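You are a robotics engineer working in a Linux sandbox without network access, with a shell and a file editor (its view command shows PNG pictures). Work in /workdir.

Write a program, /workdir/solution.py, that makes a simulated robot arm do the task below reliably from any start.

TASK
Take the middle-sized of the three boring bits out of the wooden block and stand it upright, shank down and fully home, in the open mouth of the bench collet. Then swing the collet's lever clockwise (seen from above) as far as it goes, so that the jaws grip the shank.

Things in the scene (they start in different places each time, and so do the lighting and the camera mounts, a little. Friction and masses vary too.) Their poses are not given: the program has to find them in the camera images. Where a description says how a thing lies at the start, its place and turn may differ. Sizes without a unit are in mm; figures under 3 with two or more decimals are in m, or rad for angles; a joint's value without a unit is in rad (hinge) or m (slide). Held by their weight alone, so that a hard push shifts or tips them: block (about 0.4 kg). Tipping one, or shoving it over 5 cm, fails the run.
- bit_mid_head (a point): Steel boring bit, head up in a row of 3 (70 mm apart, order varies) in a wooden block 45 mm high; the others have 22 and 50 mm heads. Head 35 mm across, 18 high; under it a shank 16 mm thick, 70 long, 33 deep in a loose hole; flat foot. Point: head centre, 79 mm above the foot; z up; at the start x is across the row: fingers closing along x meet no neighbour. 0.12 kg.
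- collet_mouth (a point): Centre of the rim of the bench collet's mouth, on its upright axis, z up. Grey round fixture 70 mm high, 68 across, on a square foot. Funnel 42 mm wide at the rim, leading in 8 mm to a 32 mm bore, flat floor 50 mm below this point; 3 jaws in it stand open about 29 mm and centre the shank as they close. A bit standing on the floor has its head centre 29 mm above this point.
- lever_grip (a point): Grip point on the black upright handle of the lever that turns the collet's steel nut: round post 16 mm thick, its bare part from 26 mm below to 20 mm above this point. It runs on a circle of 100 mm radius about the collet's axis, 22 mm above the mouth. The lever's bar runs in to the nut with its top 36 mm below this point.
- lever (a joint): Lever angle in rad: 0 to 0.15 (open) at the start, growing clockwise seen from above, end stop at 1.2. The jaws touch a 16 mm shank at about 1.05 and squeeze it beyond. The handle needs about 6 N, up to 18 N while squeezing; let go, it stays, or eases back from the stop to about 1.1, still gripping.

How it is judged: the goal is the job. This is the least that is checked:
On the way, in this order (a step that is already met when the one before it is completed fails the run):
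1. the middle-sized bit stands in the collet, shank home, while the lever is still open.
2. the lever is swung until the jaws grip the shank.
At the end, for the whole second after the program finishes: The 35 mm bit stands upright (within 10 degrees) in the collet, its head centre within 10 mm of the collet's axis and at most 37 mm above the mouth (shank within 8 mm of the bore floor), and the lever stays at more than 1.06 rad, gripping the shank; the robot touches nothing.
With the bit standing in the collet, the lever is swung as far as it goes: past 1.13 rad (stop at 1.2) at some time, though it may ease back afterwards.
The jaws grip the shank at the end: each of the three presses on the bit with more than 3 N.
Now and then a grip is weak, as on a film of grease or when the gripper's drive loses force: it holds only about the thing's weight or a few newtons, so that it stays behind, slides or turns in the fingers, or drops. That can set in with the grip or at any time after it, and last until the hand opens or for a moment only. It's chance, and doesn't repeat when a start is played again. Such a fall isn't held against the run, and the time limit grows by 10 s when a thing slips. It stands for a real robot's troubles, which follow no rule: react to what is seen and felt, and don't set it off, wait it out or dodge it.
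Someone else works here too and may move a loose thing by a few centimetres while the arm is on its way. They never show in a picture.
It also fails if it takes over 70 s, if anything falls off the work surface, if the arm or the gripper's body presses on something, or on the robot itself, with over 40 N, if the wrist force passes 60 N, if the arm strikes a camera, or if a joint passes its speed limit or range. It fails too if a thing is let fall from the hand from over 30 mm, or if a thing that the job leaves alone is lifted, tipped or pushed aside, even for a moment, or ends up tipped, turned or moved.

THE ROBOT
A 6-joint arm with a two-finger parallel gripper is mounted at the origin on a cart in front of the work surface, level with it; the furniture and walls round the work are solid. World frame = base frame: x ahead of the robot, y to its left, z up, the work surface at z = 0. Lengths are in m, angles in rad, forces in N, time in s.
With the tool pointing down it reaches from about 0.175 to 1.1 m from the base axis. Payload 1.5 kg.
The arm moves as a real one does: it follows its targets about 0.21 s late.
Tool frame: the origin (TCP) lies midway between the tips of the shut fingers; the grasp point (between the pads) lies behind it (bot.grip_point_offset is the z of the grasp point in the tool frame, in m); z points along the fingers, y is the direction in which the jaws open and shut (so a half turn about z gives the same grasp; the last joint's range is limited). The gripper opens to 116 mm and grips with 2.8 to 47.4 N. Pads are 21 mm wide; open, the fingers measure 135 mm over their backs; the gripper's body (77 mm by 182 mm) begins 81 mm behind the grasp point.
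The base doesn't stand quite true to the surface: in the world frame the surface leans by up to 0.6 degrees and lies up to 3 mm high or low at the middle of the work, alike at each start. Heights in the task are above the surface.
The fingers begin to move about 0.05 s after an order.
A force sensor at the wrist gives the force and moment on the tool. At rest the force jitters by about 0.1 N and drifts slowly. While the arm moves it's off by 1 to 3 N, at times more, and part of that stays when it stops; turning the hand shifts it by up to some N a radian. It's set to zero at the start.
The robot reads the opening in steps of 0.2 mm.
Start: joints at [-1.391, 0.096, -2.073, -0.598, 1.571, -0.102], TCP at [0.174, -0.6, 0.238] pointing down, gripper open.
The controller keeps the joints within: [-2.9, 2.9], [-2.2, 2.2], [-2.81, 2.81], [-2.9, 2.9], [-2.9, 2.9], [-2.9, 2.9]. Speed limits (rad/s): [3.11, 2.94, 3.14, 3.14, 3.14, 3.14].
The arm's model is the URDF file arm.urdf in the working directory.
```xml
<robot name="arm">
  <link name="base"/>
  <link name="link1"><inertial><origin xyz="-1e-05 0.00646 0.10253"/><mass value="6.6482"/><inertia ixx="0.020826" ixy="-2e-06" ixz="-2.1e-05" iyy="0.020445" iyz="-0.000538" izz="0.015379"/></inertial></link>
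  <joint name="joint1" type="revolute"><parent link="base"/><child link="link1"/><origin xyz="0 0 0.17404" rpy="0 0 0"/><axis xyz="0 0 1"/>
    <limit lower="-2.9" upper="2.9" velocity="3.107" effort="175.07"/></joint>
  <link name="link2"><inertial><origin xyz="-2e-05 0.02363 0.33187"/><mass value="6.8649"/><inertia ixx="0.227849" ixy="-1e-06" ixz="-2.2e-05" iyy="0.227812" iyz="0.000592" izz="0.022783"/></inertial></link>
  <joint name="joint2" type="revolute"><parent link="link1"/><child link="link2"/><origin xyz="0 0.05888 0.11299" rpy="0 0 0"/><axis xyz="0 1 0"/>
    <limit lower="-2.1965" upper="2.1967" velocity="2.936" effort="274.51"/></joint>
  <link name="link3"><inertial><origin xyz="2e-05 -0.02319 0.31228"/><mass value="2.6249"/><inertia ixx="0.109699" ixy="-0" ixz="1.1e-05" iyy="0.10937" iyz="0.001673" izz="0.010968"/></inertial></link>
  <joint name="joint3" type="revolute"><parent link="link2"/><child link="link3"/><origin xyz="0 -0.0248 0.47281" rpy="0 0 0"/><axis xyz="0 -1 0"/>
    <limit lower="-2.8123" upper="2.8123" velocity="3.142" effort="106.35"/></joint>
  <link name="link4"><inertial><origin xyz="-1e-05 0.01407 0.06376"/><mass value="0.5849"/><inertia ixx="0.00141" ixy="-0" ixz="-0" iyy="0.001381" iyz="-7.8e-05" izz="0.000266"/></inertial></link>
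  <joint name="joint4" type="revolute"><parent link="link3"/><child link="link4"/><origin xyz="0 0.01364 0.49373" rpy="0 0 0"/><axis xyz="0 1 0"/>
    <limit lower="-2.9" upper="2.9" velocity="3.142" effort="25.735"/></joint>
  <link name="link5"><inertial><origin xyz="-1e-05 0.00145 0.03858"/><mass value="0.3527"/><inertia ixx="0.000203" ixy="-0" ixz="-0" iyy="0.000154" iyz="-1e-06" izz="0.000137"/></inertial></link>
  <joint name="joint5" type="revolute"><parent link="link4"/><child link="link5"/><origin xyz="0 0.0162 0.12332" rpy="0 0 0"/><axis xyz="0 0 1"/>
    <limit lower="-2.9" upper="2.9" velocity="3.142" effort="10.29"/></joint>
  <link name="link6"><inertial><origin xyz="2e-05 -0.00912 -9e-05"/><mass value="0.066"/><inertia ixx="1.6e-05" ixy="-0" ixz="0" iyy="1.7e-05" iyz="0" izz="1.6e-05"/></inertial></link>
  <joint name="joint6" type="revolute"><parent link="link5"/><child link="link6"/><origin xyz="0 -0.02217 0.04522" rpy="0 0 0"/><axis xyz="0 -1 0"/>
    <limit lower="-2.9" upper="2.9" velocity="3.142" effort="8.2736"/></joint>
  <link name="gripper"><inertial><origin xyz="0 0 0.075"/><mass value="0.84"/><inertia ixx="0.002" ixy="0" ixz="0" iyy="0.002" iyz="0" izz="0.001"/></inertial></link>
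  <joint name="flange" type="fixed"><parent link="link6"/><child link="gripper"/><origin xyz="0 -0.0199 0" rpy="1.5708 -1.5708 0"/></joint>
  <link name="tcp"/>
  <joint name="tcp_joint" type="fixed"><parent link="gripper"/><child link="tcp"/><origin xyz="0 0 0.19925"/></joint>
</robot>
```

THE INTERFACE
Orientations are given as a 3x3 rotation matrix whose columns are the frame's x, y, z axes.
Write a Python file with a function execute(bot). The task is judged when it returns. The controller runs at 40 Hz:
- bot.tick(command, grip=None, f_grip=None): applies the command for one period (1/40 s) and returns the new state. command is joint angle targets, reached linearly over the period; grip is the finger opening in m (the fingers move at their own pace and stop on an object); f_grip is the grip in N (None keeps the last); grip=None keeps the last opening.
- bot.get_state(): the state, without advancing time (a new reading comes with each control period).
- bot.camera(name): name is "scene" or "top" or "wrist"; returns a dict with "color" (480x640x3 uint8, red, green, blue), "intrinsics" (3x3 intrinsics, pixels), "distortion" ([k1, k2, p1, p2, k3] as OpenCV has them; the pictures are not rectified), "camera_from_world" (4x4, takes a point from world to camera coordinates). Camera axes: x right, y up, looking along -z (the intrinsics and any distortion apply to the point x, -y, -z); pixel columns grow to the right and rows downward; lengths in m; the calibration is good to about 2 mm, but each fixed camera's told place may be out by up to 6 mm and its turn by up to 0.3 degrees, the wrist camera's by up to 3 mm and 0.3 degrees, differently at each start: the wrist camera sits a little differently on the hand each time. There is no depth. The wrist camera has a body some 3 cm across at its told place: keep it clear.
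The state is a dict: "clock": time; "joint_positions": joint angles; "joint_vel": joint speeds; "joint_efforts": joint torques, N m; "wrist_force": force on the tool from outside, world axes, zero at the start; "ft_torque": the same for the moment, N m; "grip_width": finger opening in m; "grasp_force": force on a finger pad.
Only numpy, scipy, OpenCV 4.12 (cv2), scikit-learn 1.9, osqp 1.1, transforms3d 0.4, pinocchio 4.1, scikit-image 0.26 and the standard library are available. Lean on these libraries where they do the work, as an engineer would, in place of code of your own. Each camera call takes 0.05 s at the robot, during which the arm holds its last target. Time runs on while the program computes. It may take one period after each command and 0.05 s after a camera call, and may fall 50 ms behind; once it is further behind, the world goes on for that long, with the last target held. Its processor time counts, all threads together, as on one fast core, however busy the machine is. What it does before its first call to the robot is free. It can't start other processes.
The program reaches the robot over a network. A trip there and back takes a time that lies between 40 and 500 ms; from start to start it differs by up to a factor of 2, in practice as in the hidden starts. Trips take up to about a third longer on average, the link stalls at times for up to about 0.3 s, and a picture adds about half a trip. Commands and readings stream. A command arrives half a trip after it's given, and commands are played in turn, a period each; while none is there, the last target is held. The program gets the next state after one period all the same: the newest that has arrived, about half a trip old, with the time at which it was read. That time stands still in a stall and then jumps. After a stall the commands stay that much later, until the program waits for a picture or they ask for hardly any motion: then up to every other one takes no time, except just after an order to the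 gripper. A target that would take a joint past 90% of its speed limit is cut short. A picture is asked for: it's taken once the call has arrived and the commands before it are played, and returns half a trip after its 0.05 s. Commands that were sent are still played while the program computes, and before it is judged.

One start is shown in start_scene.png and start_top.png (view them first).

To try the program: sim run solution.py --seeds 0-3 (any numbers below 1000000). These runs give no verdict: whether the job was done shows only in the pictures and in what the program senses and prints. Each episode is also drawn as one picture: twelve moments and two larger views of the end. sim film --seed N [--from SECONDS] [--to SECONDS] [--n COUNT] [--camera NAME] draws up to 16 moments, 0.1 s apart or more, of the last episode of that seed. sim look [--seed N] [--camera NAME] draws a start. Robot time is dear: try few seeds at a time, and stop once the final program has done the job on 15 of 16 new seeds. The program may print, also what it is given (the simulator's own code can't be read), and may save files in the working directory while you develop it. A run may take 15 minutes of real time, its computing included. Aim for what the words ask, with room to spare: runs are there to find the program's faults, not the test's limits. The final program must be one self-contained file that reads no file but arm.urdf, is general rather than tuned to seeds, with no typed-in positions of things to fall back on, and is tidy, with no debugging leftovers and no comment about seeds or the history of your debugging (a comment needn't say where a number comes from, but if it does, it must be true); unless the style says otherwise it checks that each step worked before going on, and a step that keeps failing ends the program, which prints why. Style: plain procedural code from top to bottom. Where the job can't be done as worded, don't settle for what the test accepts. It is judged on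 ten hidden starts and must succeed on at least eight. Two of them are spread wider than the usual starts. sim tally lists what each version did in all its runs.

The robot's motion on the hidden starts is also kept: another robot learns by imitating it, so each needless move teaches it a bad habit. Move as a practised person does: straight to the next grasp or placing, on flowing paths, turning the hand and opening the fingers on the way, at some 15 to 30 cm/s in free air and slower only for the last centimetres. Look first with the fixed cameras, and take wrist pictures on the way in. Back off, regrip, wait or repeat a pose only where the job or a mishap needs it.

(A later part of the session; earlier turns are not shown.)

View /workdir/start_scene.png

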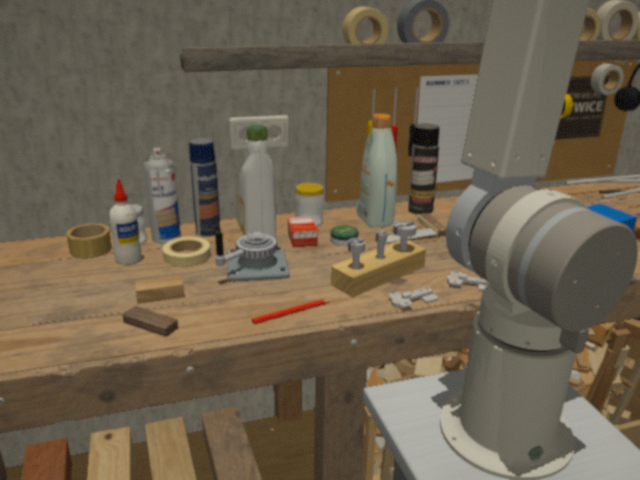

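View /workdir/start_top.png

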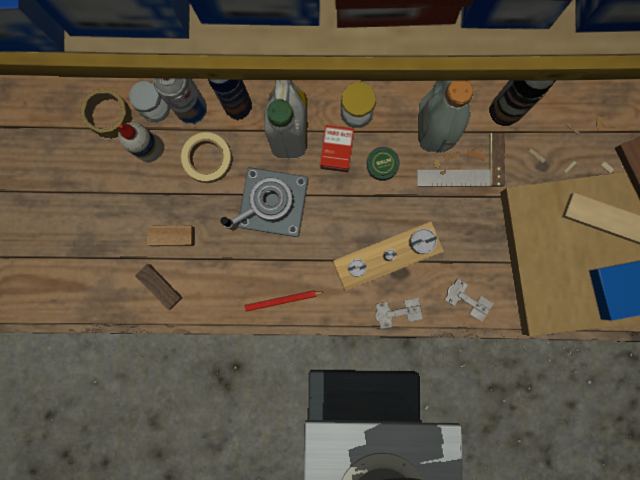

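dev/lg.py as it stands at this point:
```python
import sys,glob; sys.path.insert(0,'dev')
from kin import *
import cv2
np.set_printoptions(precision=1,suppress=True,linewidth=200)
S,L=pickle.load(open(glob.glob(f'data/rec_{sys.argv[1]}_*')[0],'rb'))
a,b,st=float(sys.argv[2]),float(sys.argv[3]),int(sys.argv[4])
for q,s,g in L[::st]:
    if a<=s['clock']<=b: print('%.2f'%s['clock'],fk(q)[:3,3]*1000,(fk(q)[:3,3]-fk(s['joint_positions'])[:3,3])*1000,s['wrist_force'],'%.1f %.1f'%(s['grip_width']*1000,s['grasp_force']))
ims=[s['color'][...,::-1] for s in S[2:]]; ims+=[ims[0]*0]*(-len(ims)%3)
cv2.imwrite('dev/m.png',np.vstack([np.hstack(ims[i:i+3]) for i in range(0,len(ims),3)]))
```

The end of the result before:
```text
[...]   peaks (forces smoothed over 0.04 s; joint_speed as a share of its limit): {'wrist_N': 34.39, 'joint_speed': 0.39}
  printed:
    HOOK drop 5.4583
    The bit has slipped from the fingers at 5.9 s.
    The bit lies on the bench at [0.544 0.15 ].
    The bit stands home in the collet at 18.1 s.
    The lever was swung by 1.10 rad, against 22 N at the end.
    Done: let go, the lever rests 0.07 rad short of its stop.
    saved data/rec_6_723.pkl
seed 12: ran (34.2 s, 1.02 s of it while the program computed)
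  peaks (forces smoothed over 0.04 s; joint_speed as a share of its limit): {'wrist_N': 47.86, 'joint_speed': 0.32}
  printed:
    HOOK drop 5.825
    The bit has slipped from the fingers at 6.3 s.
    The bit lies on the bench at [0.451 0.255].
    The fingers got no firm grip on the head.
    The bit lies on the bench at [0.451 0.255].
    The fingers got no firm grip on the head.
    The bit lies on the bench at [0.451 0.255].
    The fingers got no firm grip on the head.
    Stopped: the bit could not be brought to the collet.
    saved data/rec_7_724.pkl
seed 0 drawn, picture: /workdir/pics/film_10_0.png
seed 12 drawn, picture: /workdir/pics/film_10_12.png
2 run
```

```bash
cd /workdir; python3 dev/lg.py 7 10.5 14 3; cp dev/m.png dev/m2.png; python3 dev/lg.py 6 0 0 1
```

View /workdir/dev/m.png

View /workdir/dev/m2.png

View /workdir/pics/film_10_12.png

```text
10.56 [ 344.7 -119.   233.4] [17.  71.4 -5.3] [0.5 0.1 1.1] 116.0 0.0
10.63 [350.4 -98.9 232.5] [16.9 71.3 -5.6] [-1.2 -0.9 -0.3] 116.0 0.0
10.71 [356.1 -78.9 231.4] [16.8 71.3 -6. ] [-1.5 -1.   0.6] 116.0 0.0
10.78 [361.8 -58.8 230.3] [17.3 73.5 -6.5] [ 1.  -0.6 -0.6] 116.0 0.0
10.86 [367.5 -38.8 228.9] [16.7 71.1 -6.8] [0.2 0.8 0.3] 116.0 0.0
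10.93 [373.2 -18.7 227.4] [17.3 70.7 -7.3] [-0.9  1.2 -0.9] 116.0 0.0
11.01 [378.9   1.3 225.8] [18.3 70.2 -8.2] [1.7 0.1 1.2] 116.0 0.0
11.08 [384.6  21.3 223.9] [18.9 70.  -8.3] [0.3 0.3 0.4] 116.0 0.0
11.16 [390.2  41.3 221.8] [20.5 69.6 -6.8] [ 1.1 -0.4 -0.9] 116.0 0.0
11.23 [395.9  61.2 219.4] [22.3 69.3 -5.3] [-0.2  0.4  0.5] 116.0 0.0
11.31 [401.6  81.2 216.8] [22.9 69.4 -5.6] [-0.9  1.7 -1.6] 116.0 0.0
11.38 [407.2 101.  213.8] [22.7 69.6 -6.9] [-2.2  2.  -0.7] 116.0 0.0
11.46 [412.9 120.9 210.3] [22.6 69.7 -8.4] [-1.8 -0.3 -0.2] 116.0 0.0
11.53 [418.5 140.6 206.4] [ 22.6  69.7 -10. ] [ 0.4 -0.4  1.4] 116.0 0.0
11.61 [424.  160.2 201.9] [ 22.6  69.6 -11.8] [-0.7  0.5  1.5] 116.0 0.0
11.68 [429.6 179.6 196.6] [ 22.5  69.4 -14. ] [-1.2  0.9  0.6] 116.0 0.0
11.76 [435.  198.7 190.1] [ 22.3  68.9 -16.8] [-1.6  1.6 -1.3] 116.0 0.0
11.83 [440.3 217.3 182.2] [ 22.   68.  -20.6] [-1.2 -0.6  0.5] 116.0 0.0
11.91 [445.1 234.3 172.1] [ 21.3  65.7 -25.9] [-0.   1.6 -0.5] 116.0 0.0
11.98 [448.6 246.5 160.8] [ 19.2  58.9 -31.3] [ 0.  -0.5 -0.7] 116.0 0.0
12.06 [450.4 253.  149.7] [ 15.6  46.9 -35.2] [ 0.1 -0.4  1.7] 116.0 0.0
12.13 [451.  254.9 140.7] [ 11.2  32.2 -35.3] [1.1 1.9 1.4] 116.0 0.0
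12.35 [451.5 255.9 133.8] [  5.8   7.2 -13. ] [ 0.2  0.6 -1.4] 116.0 0.0
12.43 [452.3 257.1 123.6] [  6.2   6.1 -17.7] [-0.9  0.6 -0.7] 115.6 0.0
12.50 [453.  257.6 112.5] [  4.9   4.7 -26.5] [-0.1  0.6  0.7] 109.0 0.0
12.57 [453.4 257.6 101.5] [  2.8   4.  -33.7] [-0.5  1.6  1.5] 99.7 0.0
12.65 [453.7 257.3  90.5] [  1.3   3.2 -37.2] [-0.  -0.5  0.9] 89.9 0.0
12.72 [453.9 257.1  79.5] [ -0.2   2.1 -38.9] [-1.2  0.3  0.4] 80.2 0.0
12.80 [454.1 257.2  68.4] [  0.    1.6 -39. ] [-1.4  0.3  1.8] 70.3 0.0
12.88 [454.2 257.4  57.2] [ -0.3   0.6 -39.5] [0.2 1.  2. ] 60.6 0.0
12.95 [454.2 257.5  46.7] [ -1.1  -1.1 -39.5] [-0.4  0.7 -1. ] 55.2 0.0
13.03 [454.2 257.6  39.9] [ -1.7  -2.2 -35.6] [1.3 0.8 0.9] 54.4 0.0
13.10 [454.2 257.6  36.7] [ -0.   -1.2 -26.8] [-0.3  1.   0.4] 54.1 0.0
13.18 [454.2 257.6  34.5] [  0.5  -0.5 -18.7] [-0.3 -0.  -0.7] 53.9 0.0
13.25 [454.2 257.6  32.3] [  0.9   0.2 -13. ] [ 0.7 -0.9  0.1] 53.9 0.0
13.32 [454.2 257.6  30.1] [  0.8   0.5 -10.1] [ 0.4  0.9 -0.6] 53.9 0.0
13.40 [454.2 257.6  27.9] [ 0.3  0.4 -9.1] [-0.4  0.8 -0.2] 53.9 0.0
13.47 [454.2 257.6  25.8] [-0.2  0.2 -8.8] [-0.5  0.1 -0.1] 53.9 0.0
13.55 [454.2 257.6  23.6] [-0.4  0.  -8.7] [-0.4 -0.   0.3] 53.9 0.0
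13.62 [454.2 257.6  21.4] [-0.4 -0.  -8.5] [-0.2  0.2  0.3] 53.9 0.0
13.70 [454.2 257.6  19.2] [-0.3 -0.1 -8.2] [-1.1 -0.2  0.4] 53.9 0.0
13.78 [454.2 257.6  17. ] [-0.2 -0.  -7.9] [-0.3 -0.   0.1] 53.9 0.0
13.85 [454.2 257.6  14.8] [-0.1 -0.  -7.8] [-0.5 -0.   0.9] 53.9 0.0
13.93 [454.2 257.6  12.7] [-0.1  0.1 -7.5] [-2.1 -0.5  3.9] 53.9 1.3
14.00 [454.2 257.6  12.5] [-0.1  0.3 -5.6] [-5.  -3.5 10.6] 53.9 4.6
```

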